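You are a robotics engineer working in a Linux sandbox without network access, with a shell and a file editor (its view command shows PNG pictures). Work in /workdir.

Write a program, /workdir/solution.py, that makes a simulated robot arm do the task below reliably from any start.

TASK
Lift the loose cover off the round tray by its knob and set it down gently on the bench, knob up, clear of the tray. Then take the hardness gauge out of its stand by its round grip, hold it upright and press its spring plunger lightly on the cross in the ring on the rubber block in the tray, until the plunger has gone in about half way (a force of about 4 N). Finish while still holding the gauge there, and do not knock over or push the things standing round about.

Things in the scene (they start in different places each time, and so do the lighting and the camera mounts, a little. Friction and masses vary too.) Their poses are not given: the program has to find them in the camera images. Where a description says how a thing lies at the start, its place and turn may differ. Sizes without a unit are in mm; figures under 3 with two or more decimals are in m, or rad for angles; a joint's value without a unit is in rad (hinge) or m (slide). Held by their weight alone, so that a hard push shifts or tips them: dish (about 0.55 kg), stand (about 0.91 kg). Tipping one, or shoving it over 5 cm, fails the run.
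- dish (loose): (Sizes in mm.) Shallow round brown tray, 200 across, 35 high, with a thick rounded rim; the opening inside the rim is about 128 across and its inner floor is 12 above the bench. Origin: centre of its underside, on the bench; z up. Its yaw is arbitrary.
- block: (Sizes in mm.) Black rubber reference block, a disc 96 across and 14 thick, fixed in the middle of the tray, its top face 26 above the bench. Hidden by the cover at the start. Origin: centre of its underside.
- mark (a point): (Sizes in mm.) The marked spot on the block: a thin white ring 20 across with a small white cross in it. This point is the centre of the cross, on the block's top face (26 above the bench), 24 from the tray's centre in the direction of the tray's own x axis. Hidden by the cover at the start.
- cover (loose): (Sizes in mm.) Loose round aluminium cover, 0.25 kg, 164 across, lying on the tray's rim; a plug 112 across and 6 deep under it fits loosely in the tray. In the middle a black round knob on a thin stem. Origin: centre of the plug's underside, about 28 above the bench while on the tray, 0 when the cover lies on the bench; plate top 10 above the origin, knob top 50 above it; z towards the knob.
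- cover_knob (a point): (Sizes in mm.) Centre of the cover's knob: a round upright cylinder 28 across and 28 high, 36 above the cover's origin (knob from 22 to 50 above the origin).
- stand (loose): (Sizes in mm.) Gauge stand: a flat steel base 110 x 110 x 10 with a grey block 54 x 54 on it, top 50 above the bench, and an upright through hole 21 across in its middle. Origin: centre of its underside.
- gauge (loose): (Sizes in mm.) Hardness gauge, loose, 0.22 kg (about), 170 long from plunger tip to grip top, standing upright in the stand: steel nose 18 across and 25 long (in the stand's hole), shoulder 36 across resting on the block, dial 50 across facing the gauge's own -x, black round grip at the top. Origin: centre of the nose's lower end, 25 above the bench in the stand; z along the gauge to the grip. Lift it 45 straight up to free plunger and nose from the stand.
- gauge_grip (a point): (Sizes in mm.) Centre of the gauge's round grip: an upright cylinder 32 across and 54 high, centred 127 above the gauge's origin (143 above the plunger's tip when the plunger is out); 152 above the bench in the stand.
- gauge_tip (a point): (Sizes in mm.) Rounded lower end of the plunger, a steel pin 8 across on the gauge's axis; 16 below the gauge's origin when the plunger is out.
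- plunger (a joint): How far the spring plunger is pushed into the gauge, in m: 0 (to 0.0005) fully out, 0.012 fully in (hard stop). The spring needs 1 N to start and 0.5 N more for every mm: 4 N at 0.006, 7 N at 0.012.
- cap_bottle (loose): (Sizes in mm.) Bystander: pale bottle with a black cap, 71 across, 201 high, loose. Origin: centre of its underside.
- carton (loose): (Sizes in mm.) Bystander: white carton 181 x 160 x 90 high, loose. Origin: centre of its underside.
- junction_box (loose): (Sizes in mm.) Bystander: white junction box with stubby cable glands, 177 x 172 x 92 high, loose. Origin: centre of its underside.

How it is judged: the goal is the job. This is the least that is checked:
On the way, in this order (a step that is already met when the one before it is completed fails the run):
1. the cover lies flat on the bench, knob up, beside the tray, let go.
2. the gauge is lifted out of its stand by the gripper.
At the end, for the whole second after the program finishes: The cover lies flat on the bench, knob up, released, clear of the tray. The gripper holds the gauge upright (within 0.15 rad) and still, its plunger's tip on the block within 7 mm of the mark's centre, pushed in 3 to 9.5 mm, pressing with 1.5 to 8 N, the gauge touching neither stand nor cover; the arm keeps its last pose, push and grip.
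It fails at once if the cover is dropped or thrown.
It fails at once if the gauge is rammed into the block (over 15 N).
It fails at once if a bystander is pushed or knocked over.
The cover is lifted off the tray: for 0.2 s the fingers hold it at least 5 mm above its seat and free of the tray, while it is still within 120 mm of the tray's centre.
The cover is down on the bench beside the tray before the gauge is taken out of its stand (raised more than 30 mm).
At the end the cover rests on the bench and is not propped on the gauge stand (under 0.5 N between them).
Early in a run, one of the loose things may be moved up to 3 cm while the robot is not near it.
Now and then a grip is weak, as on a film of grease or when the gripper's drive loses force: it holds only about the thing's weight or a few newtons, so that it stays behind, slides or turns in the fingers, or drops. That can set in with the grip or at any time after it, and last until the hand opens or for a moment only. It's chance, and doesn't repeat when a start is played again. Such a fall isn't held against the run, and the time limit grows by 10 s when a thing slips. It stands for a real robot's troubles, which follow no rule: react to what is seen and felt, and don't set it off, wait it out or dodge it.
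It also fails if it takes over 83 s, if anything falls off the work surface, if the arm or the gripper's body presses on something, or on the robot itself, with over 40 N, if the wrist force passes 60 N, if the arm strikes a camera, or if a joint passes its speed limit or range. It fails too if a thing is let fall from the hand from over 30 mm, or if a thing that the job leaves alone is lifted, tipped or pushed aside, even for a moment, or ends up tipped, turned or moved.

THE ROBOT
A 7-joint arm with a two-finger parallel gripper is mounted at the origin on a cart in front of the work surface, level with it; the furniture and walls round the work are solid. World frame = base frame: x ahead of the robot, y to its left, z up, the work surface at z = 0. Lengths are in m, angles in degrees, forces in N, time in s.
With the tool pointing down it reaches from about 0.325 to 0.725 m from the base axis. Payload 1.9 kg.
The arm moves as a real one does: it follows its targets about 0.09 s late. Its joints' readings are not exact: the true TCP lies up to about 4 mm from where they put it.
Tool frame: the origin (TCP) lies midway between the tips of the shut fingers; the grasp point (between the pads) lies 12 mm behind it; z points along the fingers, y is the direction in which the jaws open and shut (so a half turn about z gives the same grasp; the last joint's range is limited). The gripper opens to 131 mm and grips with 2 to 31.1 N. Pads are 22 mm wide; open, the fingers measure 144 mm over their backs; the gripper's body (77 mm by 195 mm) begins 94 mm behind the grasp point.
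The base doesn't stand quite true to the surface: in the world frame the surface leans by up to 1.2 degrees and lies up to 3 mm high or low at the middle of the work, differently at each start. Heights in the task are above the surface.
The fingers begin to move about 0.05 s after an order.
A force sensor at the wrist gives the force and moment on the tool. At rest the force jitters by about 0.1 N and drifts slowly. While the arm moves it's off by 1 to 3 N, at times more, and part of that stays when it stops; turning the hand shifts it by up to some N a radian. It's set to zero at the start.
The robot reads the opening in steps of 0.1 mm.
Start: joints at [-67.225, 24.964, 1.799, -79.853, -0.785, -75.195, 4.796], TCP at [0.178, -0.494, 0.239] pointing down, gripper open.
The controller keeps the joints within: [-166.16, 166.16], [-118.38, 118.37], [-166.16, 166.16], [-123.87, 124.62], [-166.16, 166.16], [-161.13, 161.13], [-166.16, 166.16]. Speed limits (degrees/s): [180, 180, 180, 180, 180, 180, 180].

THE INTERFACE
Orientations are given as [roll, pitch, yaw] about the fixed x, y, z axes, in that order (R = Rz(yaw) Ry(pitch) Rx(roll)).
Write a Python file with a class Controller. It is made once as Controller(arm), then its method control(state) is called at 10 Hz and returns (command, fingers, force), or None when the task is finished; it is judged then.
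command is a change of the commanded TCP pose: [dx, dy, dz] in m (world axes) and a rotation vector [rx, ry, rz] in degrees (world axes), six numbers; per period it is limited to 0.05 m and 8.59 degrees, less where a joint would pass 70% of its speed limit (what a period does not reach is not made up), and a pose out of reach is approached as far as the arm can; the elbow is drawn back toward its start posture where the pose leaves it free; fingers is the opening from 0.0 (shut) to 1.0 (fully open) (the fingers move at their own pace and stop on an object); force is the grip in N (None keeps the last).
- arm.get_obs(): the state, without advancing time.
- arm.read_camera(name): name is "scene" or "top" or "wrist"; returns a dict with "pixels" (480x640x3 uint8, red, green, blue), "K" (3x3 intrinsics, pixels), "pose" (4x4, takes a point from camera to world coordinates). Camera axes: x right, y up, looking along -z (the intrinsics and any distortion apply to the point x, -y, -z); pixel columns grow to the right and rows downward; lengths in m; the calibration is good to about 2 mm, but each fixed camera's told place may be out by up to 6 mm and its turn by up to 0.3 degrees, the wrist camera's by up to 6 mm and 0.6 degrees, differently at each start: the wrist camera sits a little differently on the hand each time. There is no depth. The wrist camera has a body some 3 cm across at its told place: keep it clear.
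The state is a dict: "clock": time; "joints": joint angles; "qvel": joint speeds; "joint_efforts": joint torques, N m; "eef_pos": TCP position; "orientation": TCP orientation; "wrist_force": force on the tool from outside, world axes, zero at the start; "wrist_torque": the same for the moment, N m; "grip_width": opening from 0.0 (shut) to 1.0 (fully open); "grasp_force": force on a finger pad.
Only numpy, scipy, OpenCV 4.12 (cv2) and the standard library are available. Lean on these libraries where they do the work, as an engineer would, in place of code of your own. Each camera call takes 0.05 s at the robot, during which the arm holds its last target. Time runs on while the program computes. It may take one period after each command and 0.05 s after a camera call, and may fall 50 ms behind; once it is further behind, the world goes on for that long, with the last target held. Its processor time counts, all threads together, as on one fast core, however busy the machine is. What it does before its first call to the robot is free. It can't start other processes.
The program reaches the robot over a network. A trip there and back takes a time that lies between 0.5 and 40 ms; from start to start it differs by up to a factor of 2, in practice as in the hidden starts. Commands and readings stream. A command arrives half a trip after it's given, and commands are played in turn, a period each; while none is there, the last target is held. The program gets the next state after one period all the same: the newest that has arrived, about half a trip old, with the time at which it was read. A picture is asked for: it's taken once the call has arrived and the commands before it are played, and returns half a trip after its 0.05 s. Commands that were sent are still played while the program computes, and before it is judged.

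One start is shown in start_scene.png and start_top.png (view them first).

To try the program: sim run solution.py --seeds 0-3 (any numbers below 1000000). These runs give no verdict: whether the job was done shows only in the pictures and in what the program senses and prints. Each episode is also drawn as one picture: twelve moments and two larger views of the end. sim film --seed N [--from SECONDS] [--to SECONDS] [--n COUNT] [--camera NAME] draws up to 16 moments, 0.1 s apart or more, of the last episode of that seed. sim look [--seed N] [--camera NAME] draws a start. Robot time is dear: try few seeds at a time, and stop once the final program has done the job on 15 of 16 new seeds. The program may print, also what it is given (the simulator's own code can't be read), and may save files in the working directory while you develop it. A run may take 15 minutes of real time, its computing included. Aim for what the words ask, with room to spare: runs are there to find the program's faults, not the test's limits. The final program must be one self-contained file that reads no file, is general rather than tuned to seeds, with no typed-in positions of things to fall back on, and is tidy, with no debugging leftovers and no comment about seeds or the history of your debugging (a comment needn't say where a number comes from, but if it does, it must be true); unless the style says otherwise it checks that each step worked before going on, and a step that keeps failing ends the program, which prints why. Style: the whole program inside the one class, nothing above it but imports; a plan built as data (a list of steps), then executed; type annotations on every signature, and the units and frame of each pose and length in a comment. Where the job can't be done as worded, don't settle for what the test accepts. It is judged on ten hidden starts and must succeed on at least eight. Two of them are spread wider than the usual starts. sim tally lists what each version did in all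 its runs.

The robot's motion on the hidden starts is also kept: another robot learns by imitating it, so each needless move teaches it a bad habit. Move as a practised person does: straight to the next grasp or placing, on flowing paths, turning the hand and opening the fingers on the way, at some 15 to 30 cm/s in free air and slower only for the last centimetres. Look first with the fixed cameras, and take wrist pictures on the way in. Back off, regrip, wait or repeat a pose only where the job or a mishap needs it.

View /workdir/start_scene.png

View /workdir/start_top.png

```bash
cd /workdir; ls -la; sim --help; sim run --help; sim look --help; sim film --help; nproc; python3 -V
```

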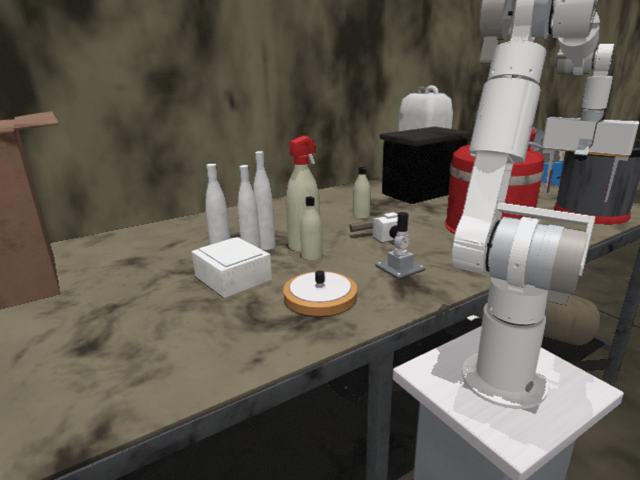

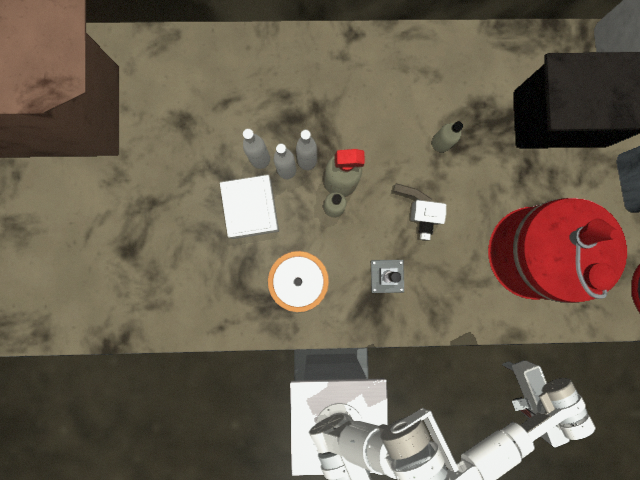

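```text
total 848
drwxr-xr-x  3 agent agent   4096 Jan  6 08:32 .
drwxr-xr-x 23 root  root    4096 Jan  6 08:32 ..
drwxr-xr-x  2 agent agent   4096 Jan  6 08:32 pics
-rw-r--r--  1 agent agent 403518 Jan  1  1970 start_scene.png
-rw-r--r--  1 agent agent 450247 Jan  1  1970 start_top.png
usage: sim [-h] {run,look,film,tally} ...

positional arguments:
  {run,look,film,tally}

options:
  -h, --help            show this help message and exit
usage: sim run [-h] [--seeds SEEDS] [--film] program

positional arguments:
  program

options:
  -h, --help     show this help message and exit
  --seeds SEEDS
  --film
usage: sim look [-h] [--seed SEED] [--camera CAMERA]

options:
  -h, --help       show this help message and exit
  --seed SEED
  --camera CAMERA
usage: sim film [-h] [--seed SEED] [--from START] [--to STOP] [--n N]
                [--camera CAMERA]

options:
  -h, --help       show this help message and exit
  --seed SEED
  --from START
  --to STOP
  --n N
  --camera CAMERA
4
Python 3.13.15
```

```bash
cd /workdir; for s in 1 2 3; do sim look --seed $s --camera top; done; sim look --seed 1 --camera wrist; sim look --seed 1; ls pics; sim tally
```

```text
picture: /workdir/pics/look_1.png
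picture: /workdir/pics/look_2.png
picture: /workdir/pics/look_3.png
picture: /workdir/pics/look_4.png
picture: /workdir/pics/look_5.png
look_1.png
look_2.png
look_3.png
look_4.png
look_5.png
no runs yet
```

```bash
cd /workdir; mkdir -p d; cat > grab.py <<'E'
import numpy as np, cv2, pickle, time, os
class Controller:
    def __init__(s, arm): s.arm=arm
    def control(s, st):
        d={n:s.arm.read_camera(n) for n in ("top","scene","wrist")}
        d['st']=st
        n=len([f for f in os.listdir('/workdir/d') if f.startswith('g')])
        pickle.dump(d,open(f'/workdir/d/g{n}.pkl','wb'))
        np.set_printoptions(precision=4,suppress=True)
        print(n)
        if n<2:
            print(st)
            for k in ("top","scene","wrist"): print(k,{a:b for a,b in d[k].items() if a!='pixels'})
        return None
E
sim run grab.py --seeds 0-11; ls d pics
```

View /workdir/pics/look_4.png

```text
seed 0: ran (1.51 s)
  peaks (forces smoothed over 0.04 s; joint_speed as a share of its limit): {'wrist_N': 0.2, 'joint_speed': 0.0}
  printed:
    3
seed 1: ran (1.54 s)
  peaks (forces smoothed over 0.04 s; joint_speed as a share of its limit): {'wrist_N': 0.18, 'joint_speed': 0.0}
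  printed:
    1
    {'clock': 0.0, 'joints': array([-67.2371,  25.4838,   1.8623, -80.2153,  -0.6797, -75.1973,
             4.7953]), 'qvel': array([-0.0113, -0.558 , -0.058 ,  0.3207, -0.1361,  0.0775,  0.0419]), 'joint_efforts': array([  0.35  , -24.0944,  -1.3589,   8.8338,  -0.628 ,   0.0237,
             0.0099]), 'eef_pos': array([ 0.1776, -0.4907,  0.2315]), 'orientation': array([-179.9276,    0.8922,  -70.1657]), 'wrist_force': array([0., 0., 0.]), 'wrist_torque': array([ 0.0028, -0.0065,  0.0019]), 'grasp_force': 0.0, 'grip_width': 1.0001600365797896}
    top {'K': array([[488.4635,   0.    , 324.7245],
           [  0.    , 488.4635, 233.3538],
           [  0.    ,   0.    ,   1.    ]]), 'pose': array([[-0.0192,  0.9994, -0.0286,  0.5572],
           [-0.9998, -0.019 ,  0.0062,  0.0653],
           [ 0.0057,  0.0287,  0.9996,  1.6401],
           [ 0.    ,  0.    ,  0.    ,  1.    ]])}
    scene {'K': array([[436.0877,   0.    , 316.2616],
           [  0.    , 436.0877, 238.5556],
           [  0.    ,   0.    ,   1.    ]]), 'pose': array([[-0.5085,  0.3518, -0.7859, -0.3644],
           [-0.8611, -0.2033,  0.4661,  0.6696],
           [ 0.0042,  0.9137,  0.4063,  0.6239],
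           [ 0.    ,  0.    ,  0.    ,  1.    ]])}
    wrist {'K': array([[355.6781,   0.    , 318.0452],
           [  0.    , 355.6781, 243.4159],
           [  0.    ,   0.    ,   1.    ]]), 'pose': array([[-0.9408,  0.3243,  0.0991,  0.2148],
           [-0.3391, -0.898 , -0.2802, -0.5692],
           [-0.0019, -0.2972,  0.9548,  0.4082],
           [ 0.    ,  0.    ,  0.    ,  1.    ]])}
seed 2: ran (1.52 s)
  peaks (forces smoothed over 0.04 s; joint_speed as a share of its limit): {'wrist_N': 0.05, 'joint_speed': 0.0}
  printed:
    0
    {'clock': 0.0, 'joints': array([-67.2148,  24.965 ,   1.8794, -80.2094,  -0.677 , -75.2034,
             4.7958]), 'qvel': array([-0.0683, -0.0021, -0.0562, -0.0076, -0.0533, -0.0497,  0.0035]), 'joint_efforts': array([ -0.274 , -25.4541,  -1.7062,   8.7934,  -0.6502,   0.0354,
            -0.0016]), 'eef_pos': array([ 0.1782, -0.491 ,  0.2362]), 'orientation': array([-179.8913,    0.3749,  -70.1288]), 'wrist_force': array([0., 0., 0.]), 'wrist_torque': array([ 0.0007,  0.0037, -0.002 ]), 'grasp_force': 0.0, 'grip_width': 1.0001600365797896}
    top {'K': array([[488.4635,   0.    , 324.7245],
           [  0.    , 488.4635, 233.3538],
           [  0.    ,   0.    ,   1.    ]]), 'pose': array([[-0.0294,  0.9973, -0.068 ,  0.5105],
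           [-0.9994, -0.0306, -0.0165,  0.0329],
           [-0.0186,  0.0675,  0.9975,  1.6667],
           [ 0.    ,  0.    ,  0.    ,  1.    ]])}
    scene {'K': array([[436.0877,   0.    , 316.2616],
           [  0.    , 436.0877, 238.5556],
           [  0.    ,   0.    ,   1.    ]]), 'pose': array([[-0.5157,  0.3388, -0.7869, -0.3976],
           [-0.8567, -0.2172,  0.4679,  0.6417],
           [-0.0124,  0.9154,  0.4023,  0.6182],
           [ 0.    ,  0.    ,  0.    ,  1.    ]])}
    wrist {'K': array([[355.6781,   0.    , 318.0452],
           [  0.    , 355.6781, 243.4159],
           [  0.    ,   0.    ,   1.    ]]), 'pose': array([[-0.9405,  0.3259,  0.0958,  0.2147],
           [-0.3397, -0.9003, -0.2723, -0.568 ],
           [-0.0025, -0.2887,  0.9574,  0.4137],
           [ 0.    ,  0.    ,  0.    ,  1.    ]])}
seed 3: ran (1.52 s)
  peaks (forces smoothed over 0.04 s; joint_speed as a share of its limit): {'wrist_N': 0.07, 'joint_speed': 0.0}
  printed:
    2
seed 4: ran (1.53 s)
  peaks (forces smoothed over 0.04 s; joint_speed as a share of its limit): {'wrist_N': 0.02, 'joint_speed': 0.0}
  printed:
    6
seed 5: ran (1.51 s)
  peaks (forces smoothed over 0.04 s; joint_speed as a share of its limit): {'wrist_N': 0.2, 'joint_speed': 0.0}
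  printed:
    4
seed 6: ran (1.55 s)
  peaks (forces smoothed over 0.04 s; joint_speed as a share of its limit): {'wrist_N': 0.02, 'joint_speed': 0.0}
  printed:
    5
seed 7: ran (1.53 s)
  peaks (forces smoothed over 0.04 s; joint_speed as a share of its limit): {'wrist_N': 0.06, 'joint_speed': 0.0}
  printed:
    7
seed 8: ran (1.53 s)
  peaks (forces smoothed over 0.04 s; joint_speed as a share of its limit): {'wrist_N': 0.03, 'joint_speed': 0.0}
  printed:
    8
seed 9: ran (1.52 s)
  peaks (forces smoothed over 0.04 s; joint_speed as a share of its limit): {'wrist_N': 0.16, 'joint_speed': 0.0}
  printed:
    9
seed 10: ran (1.51 s)
  peaks (forces smoothed over 0.04 s; joint_speed as a share of its limit): {'wrist_N': 0.03, 'joint_speed': 0.0}
  printed:
    10
seed 11: ran (1.52 s)
  peaks (forces smoothed over 0.04 s; joint_speed as a share of its limit): {'wrist_N': 0.2, 'joint_speed': 0.0}
  printed:
    11
12 run
d:
g0.pkl
g1.pkl
g10.pkl
g11.pkl
g2.pkl
g3.pkl
g4.pkl
g5.pkl
g6.pkl
g7.pkl
g8.pkl
g9.pkl

pics:
look_1.png
look_2.png
look_3.png
look_4.png
look_5.png
```

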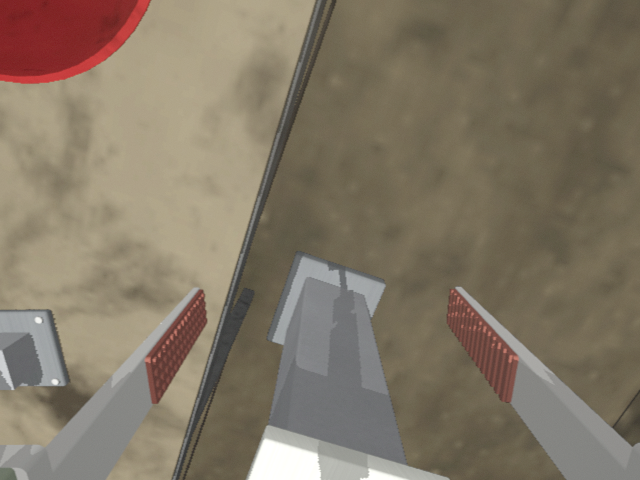

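```bash
cd /workdir; cat > m.py <<'E'
import pickle,cv2,numpy as np
D=[pickle.load(open(f'd/g{i}.pkl','rb')) for i in range(12)]
for n in('top','scene'):
    im=[d[n]['pixels'][...,::-1] for d in D]
    cv2.imwrite(f'd/m_{n}.png',np.vstack([np.hstack(im[i:i+3]) for i in range(0,12,3)]))
E
python3 m.py
```

View /workdir/d/m_top.png

View /workdir/d/m_scene.png

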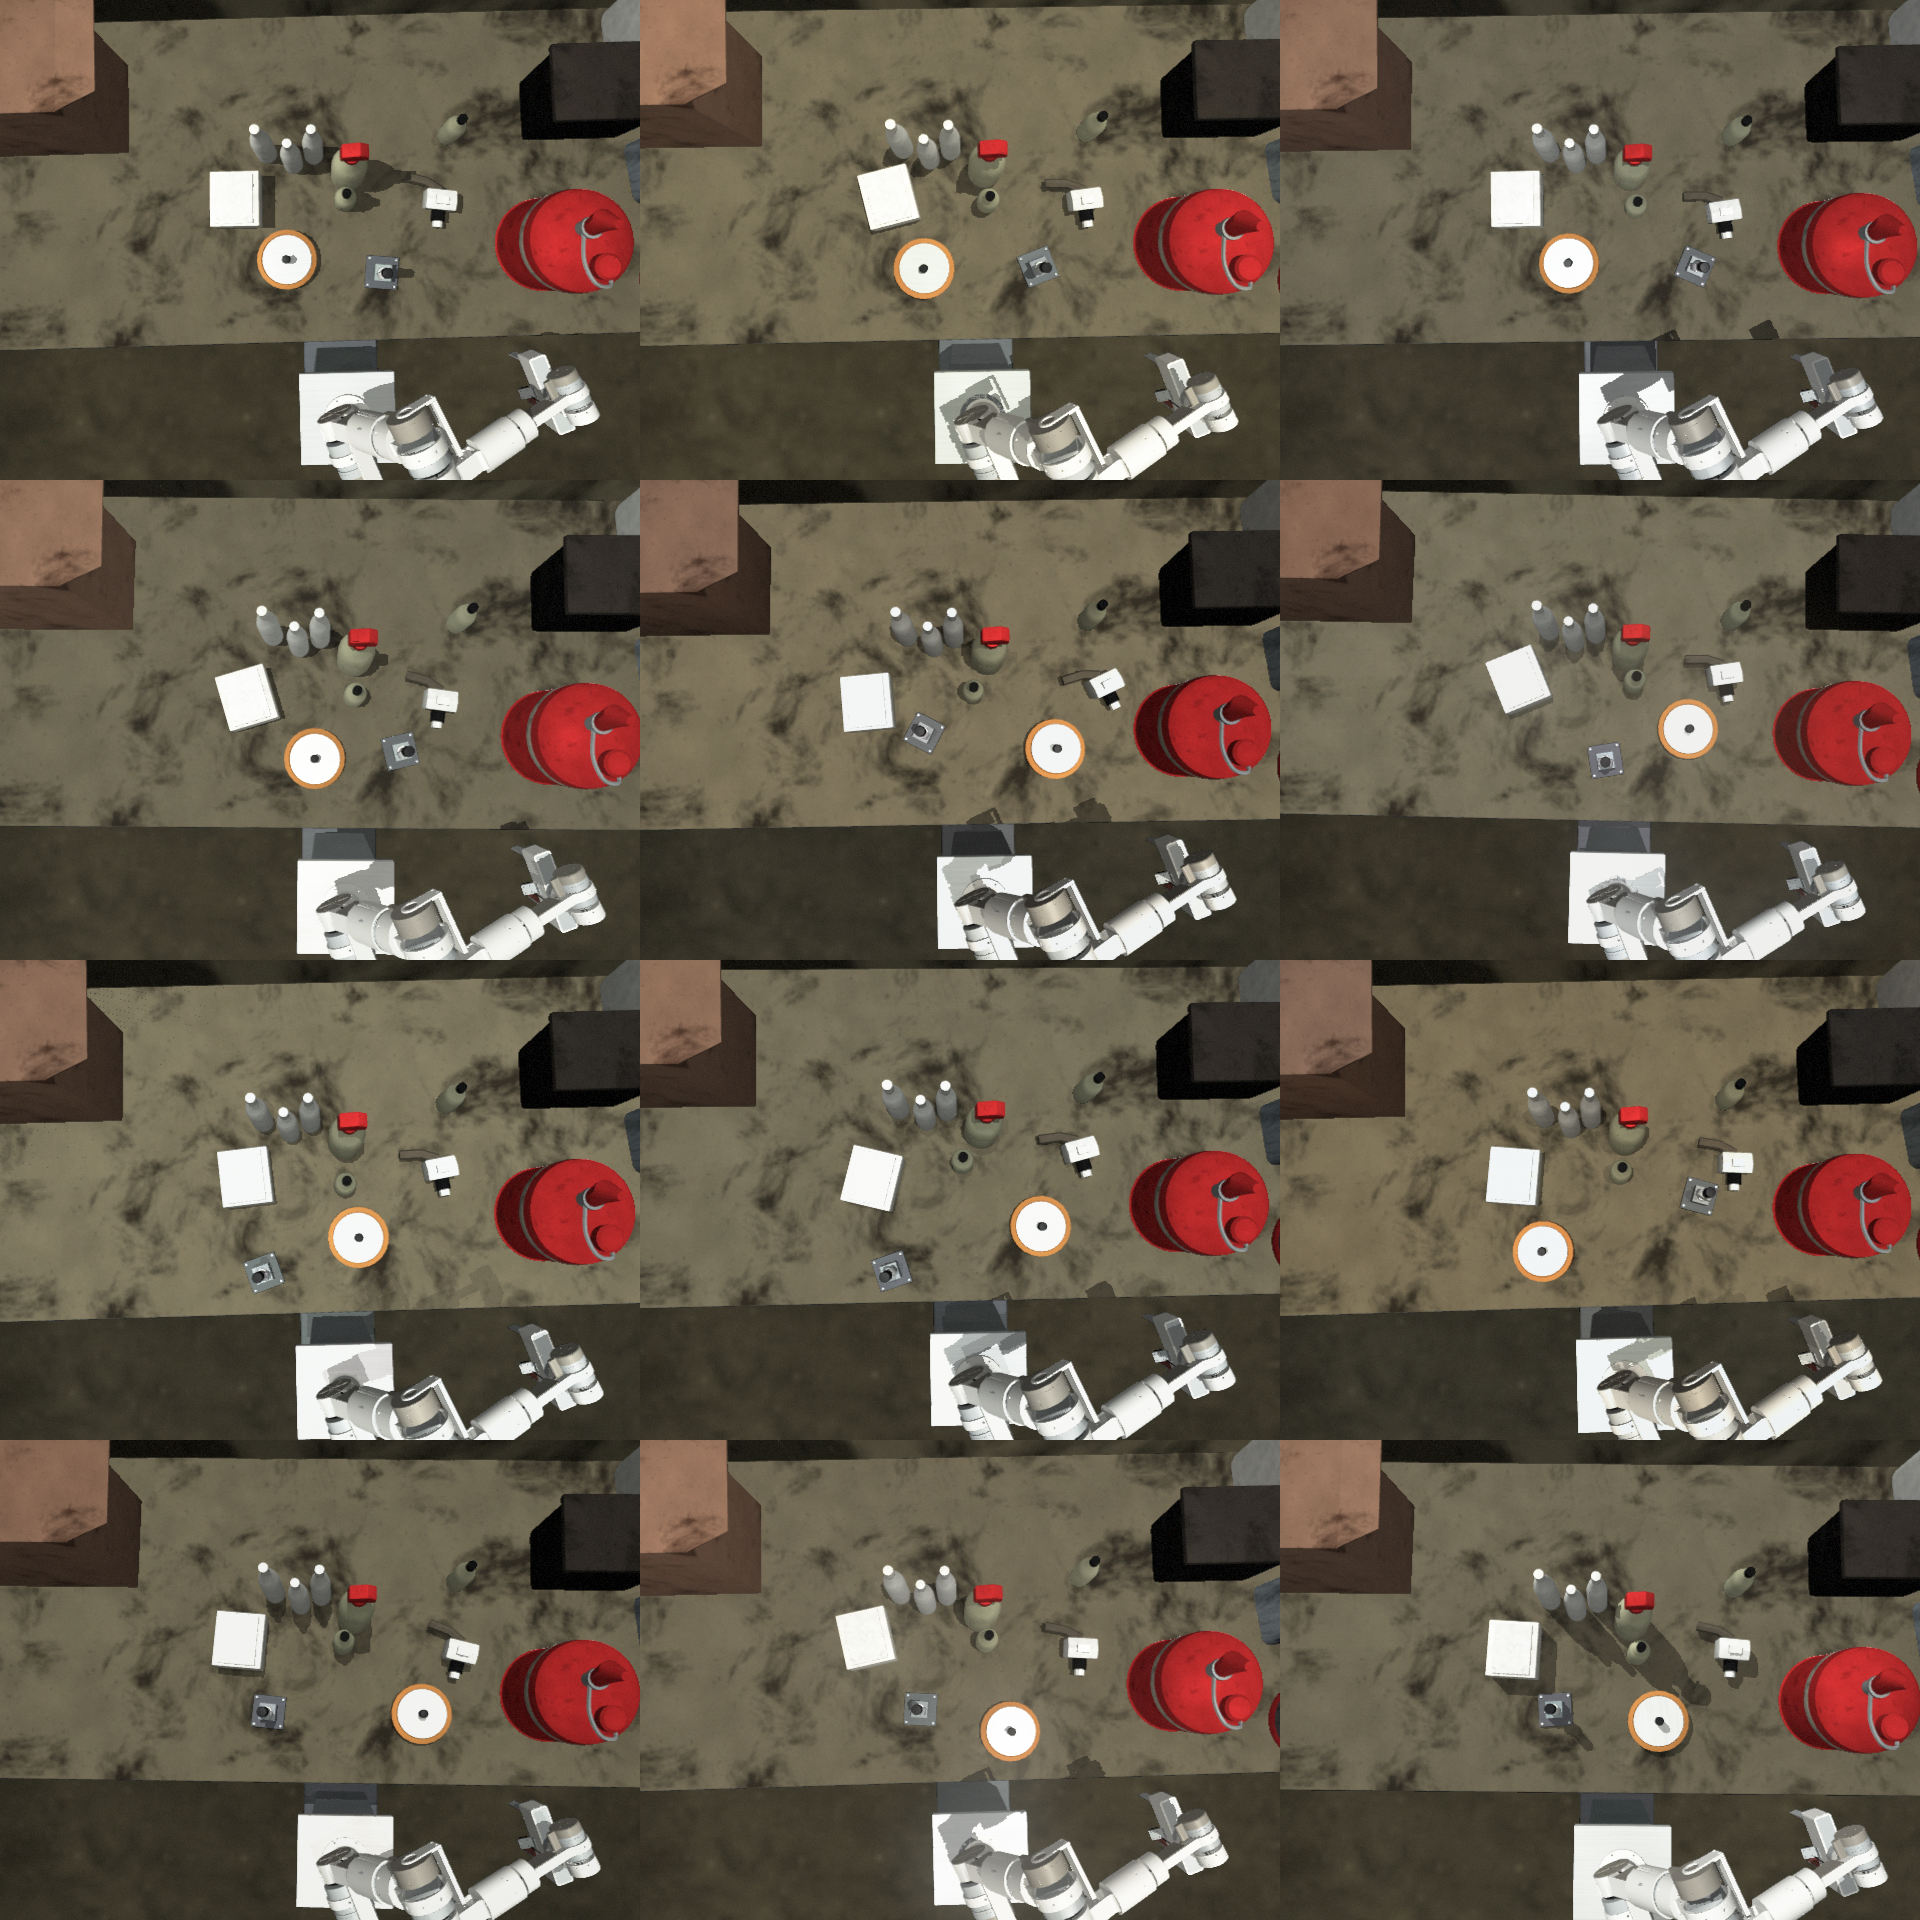

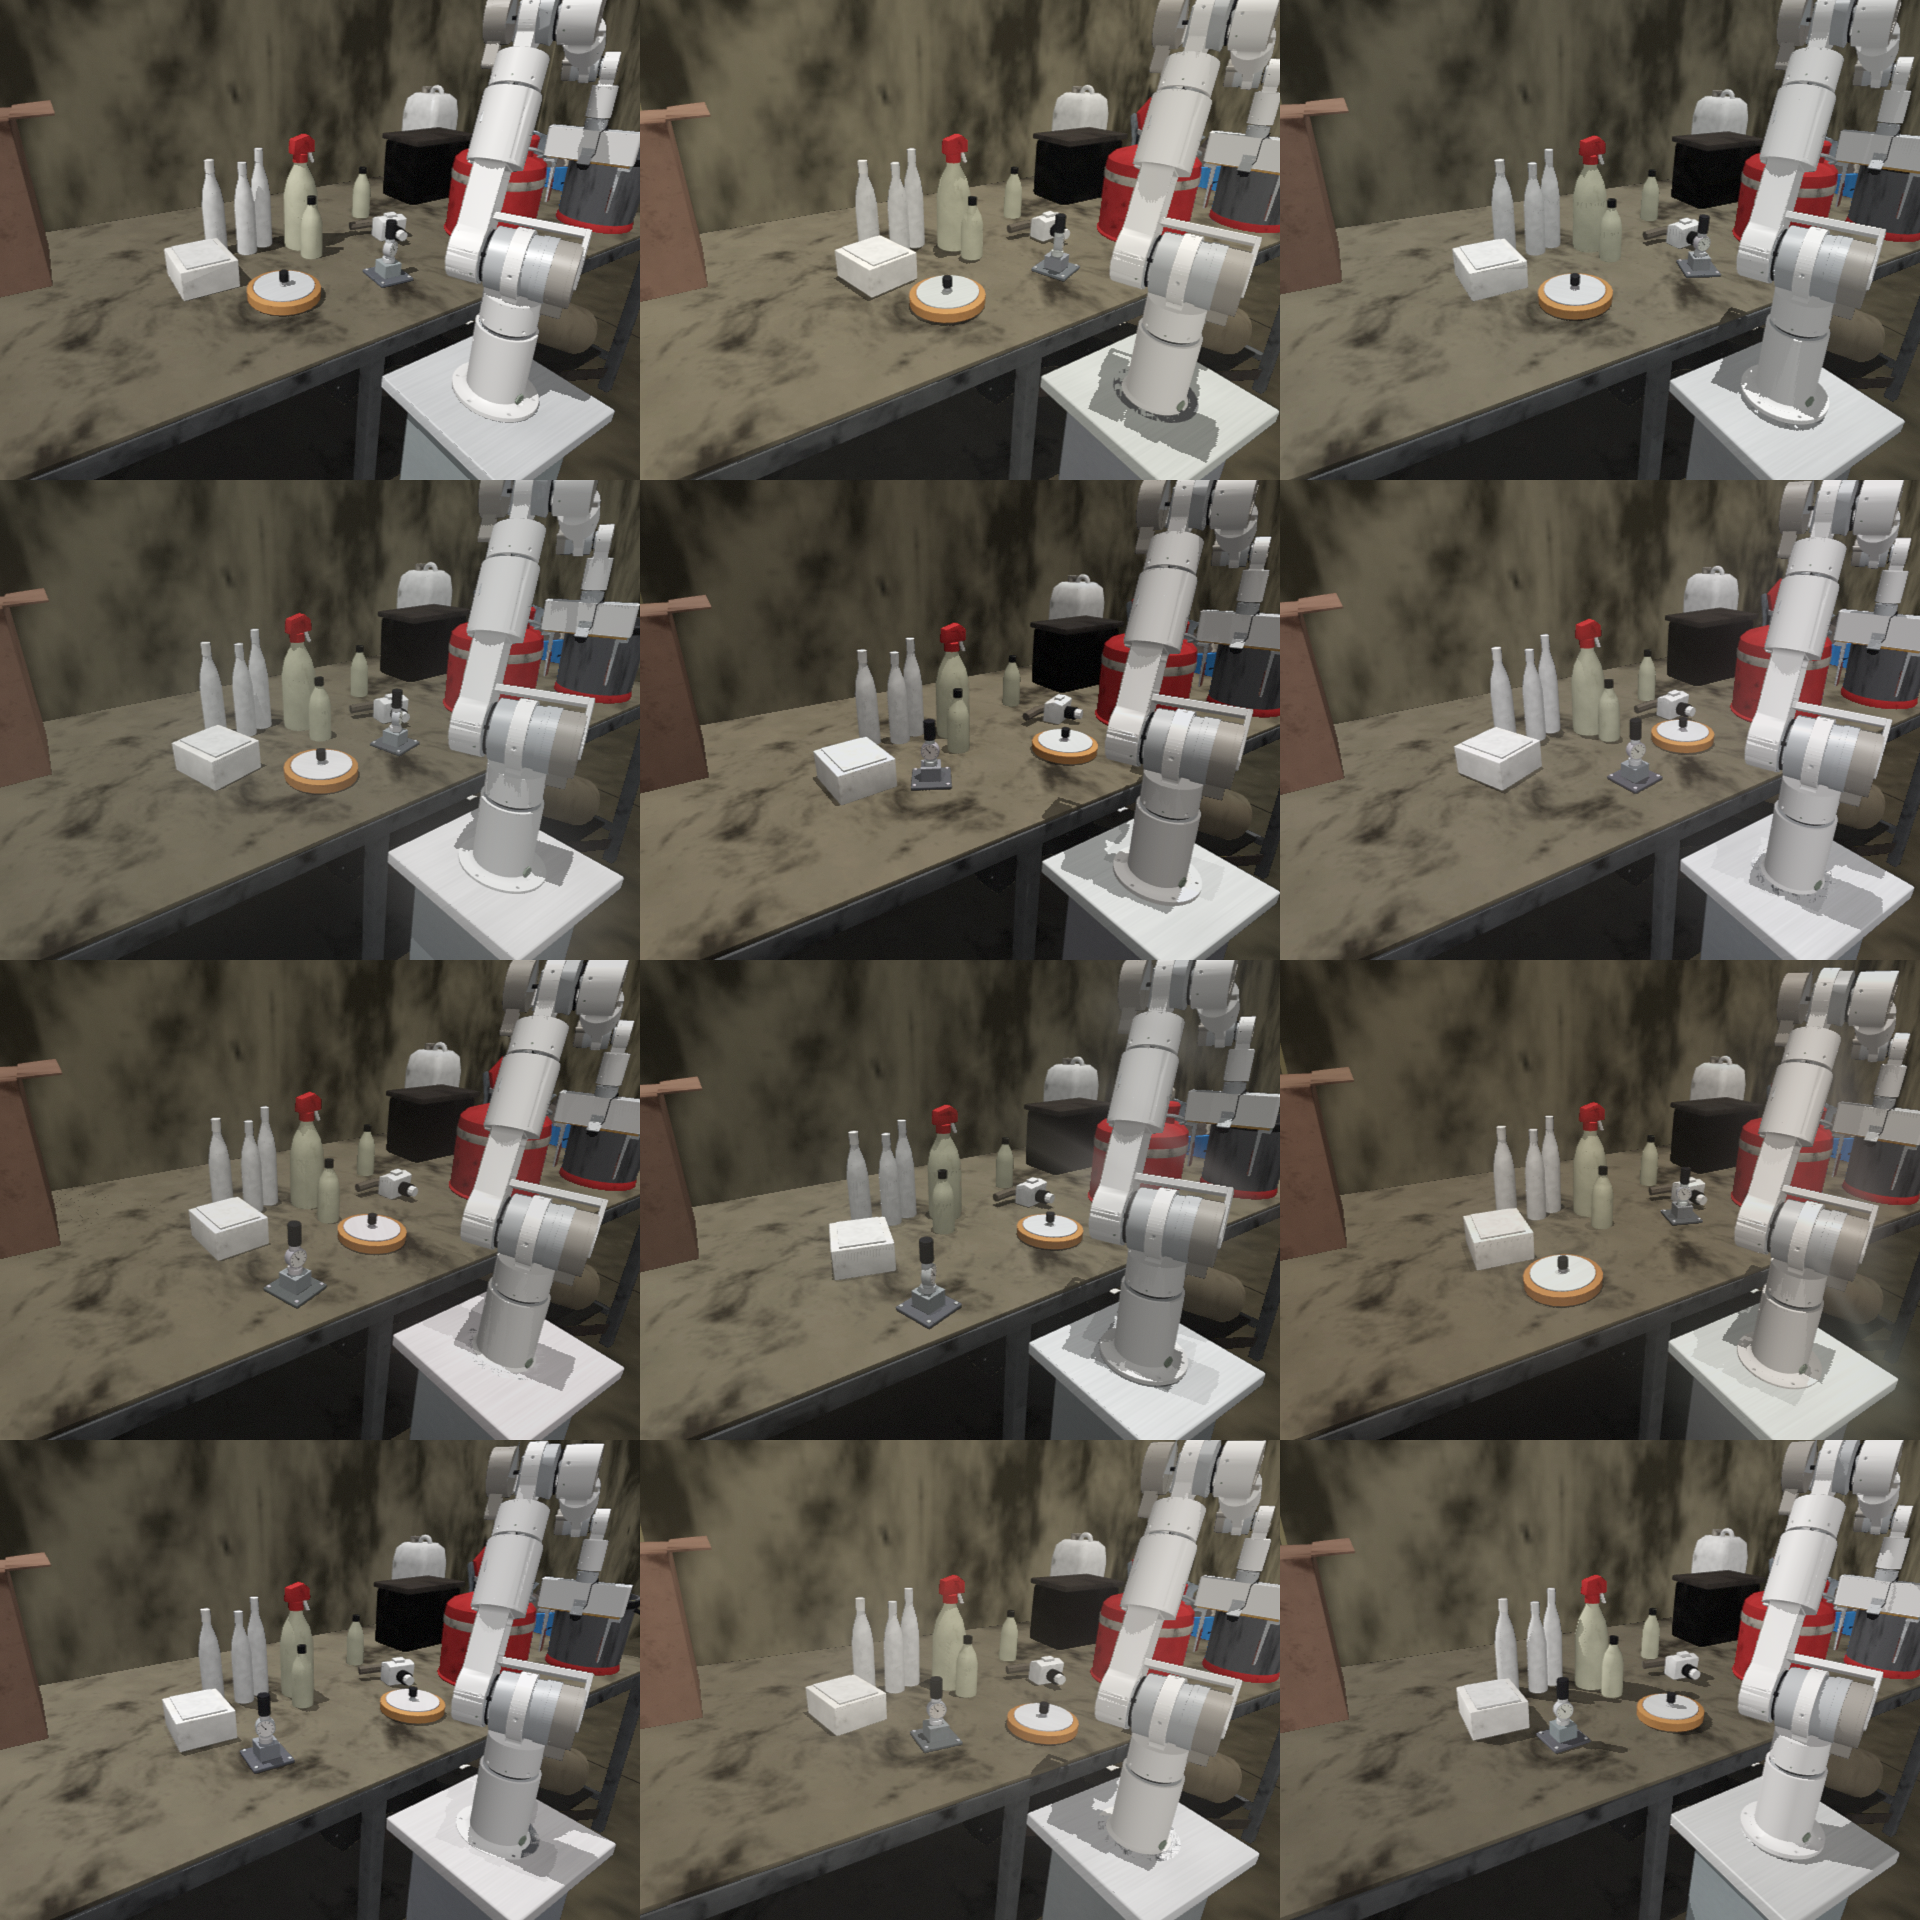

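```bash
cd /workdir; cat > m2.py <<'E'
import pickle,cv2,numpy as np
from scipy.spatial.transform import Rotation as R
np.set_printoptions(precision=4,suppress=True)
D=[pickle.load(open(f'd/g{i}.pkl','rb')) for i in range(12)]
def proj(c,P):
    q=(P-c['pose'][:3,3])@c['pose'][:3,:3]*[1,-1,-1]
    u=q@c['K'].T
    return u[...,:2]/u[...,2:]
X,Y=np.meshgrid(np.arange(.9,.15,-.0015),np.arange(.6,-.6,-.0015),indexing='ij')
ims=[]
for d in D[:9]:
    u=proj(d['top'],np.dstack([X,Y,0*X])).astype(np.float32)
    im=cv2.remap(d['top']['pixels'][...,::-1],u[...,0],u[...,1],cv2.INTER_CUBIC)
    for r in(.325,.725): cv2.circle(im,(400,600),int(r/.0015),(0,255,0),1)
    ims.append(im)
    st=d['st'];Rt=R.from_euler('xyz',st['orientation'],degrees=True).as_matrix()
    w=d['wrist']['pose'];print(Rt.T@(w[:3,3]-st['eef_pos']),R.from_matrix(Rt.T@w[:3,:3]).as_euler('xyz',degrees=True),st['eef_pos'])
print(Rt.T@w[:3,:3])
cv2.imwrite('d/rect.png',np.vstack([np.hstack(ims[i:i+2]) for i in range(0,8,2)]))
E
python3 m2.py
```

View /workdir/d/rect.png

```text
[ 0.0837 -0.0085 -0.178 ] [163.5972  -0.0349  90.0118] [ 0.1782 -0.491   0.2362]
[ 0.0837 -0.0085 -0.1781] [163.5999  -0.034   90.0116] [ 0.1776 -0.4907  0.2315]
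[ 0.0837 -0.0085 -0.178 ] [163.5978  -0.0346  90.0096] [ 0.1783 -0.491   0.2362]
[ 0.0837 -0.0085 -0.1779] [163.5879  -0.0362  90.0093] [ 0.1779 -0.4906  0.2315]
[ 0.0837 -0.0085 -0.1779] [163.5883  -0.0363  90.0107] [ 0.1779 -0.4905  0.2315]
[ 0.0837 -0.0085 -0.178 ] [163.597   -0.0346  90.0117] [ 0.1779 -0.4911  0.2363]
[ 0.0837 -0.0085 -0.178 ] [163.5976  -0.0342  90.0123] [ 0.1779 -0.4911  0.2363]
[ 0.0837 -0.0085 -0.178 ] [163.5993  -0.0346  90.0107] [ 0.1782 -0.491   0.2362]
[ 0.0837 -0.0085 -0.178 ] [163.5967  -0.0343  90.0101] [ 0.1779 -0.4911  0.2363]
[[-0.0002  0.9593  0.2824]
 [ 1.     -0.      0.0006]
 [ 0.0006  0.2824 -0.9593]]
```

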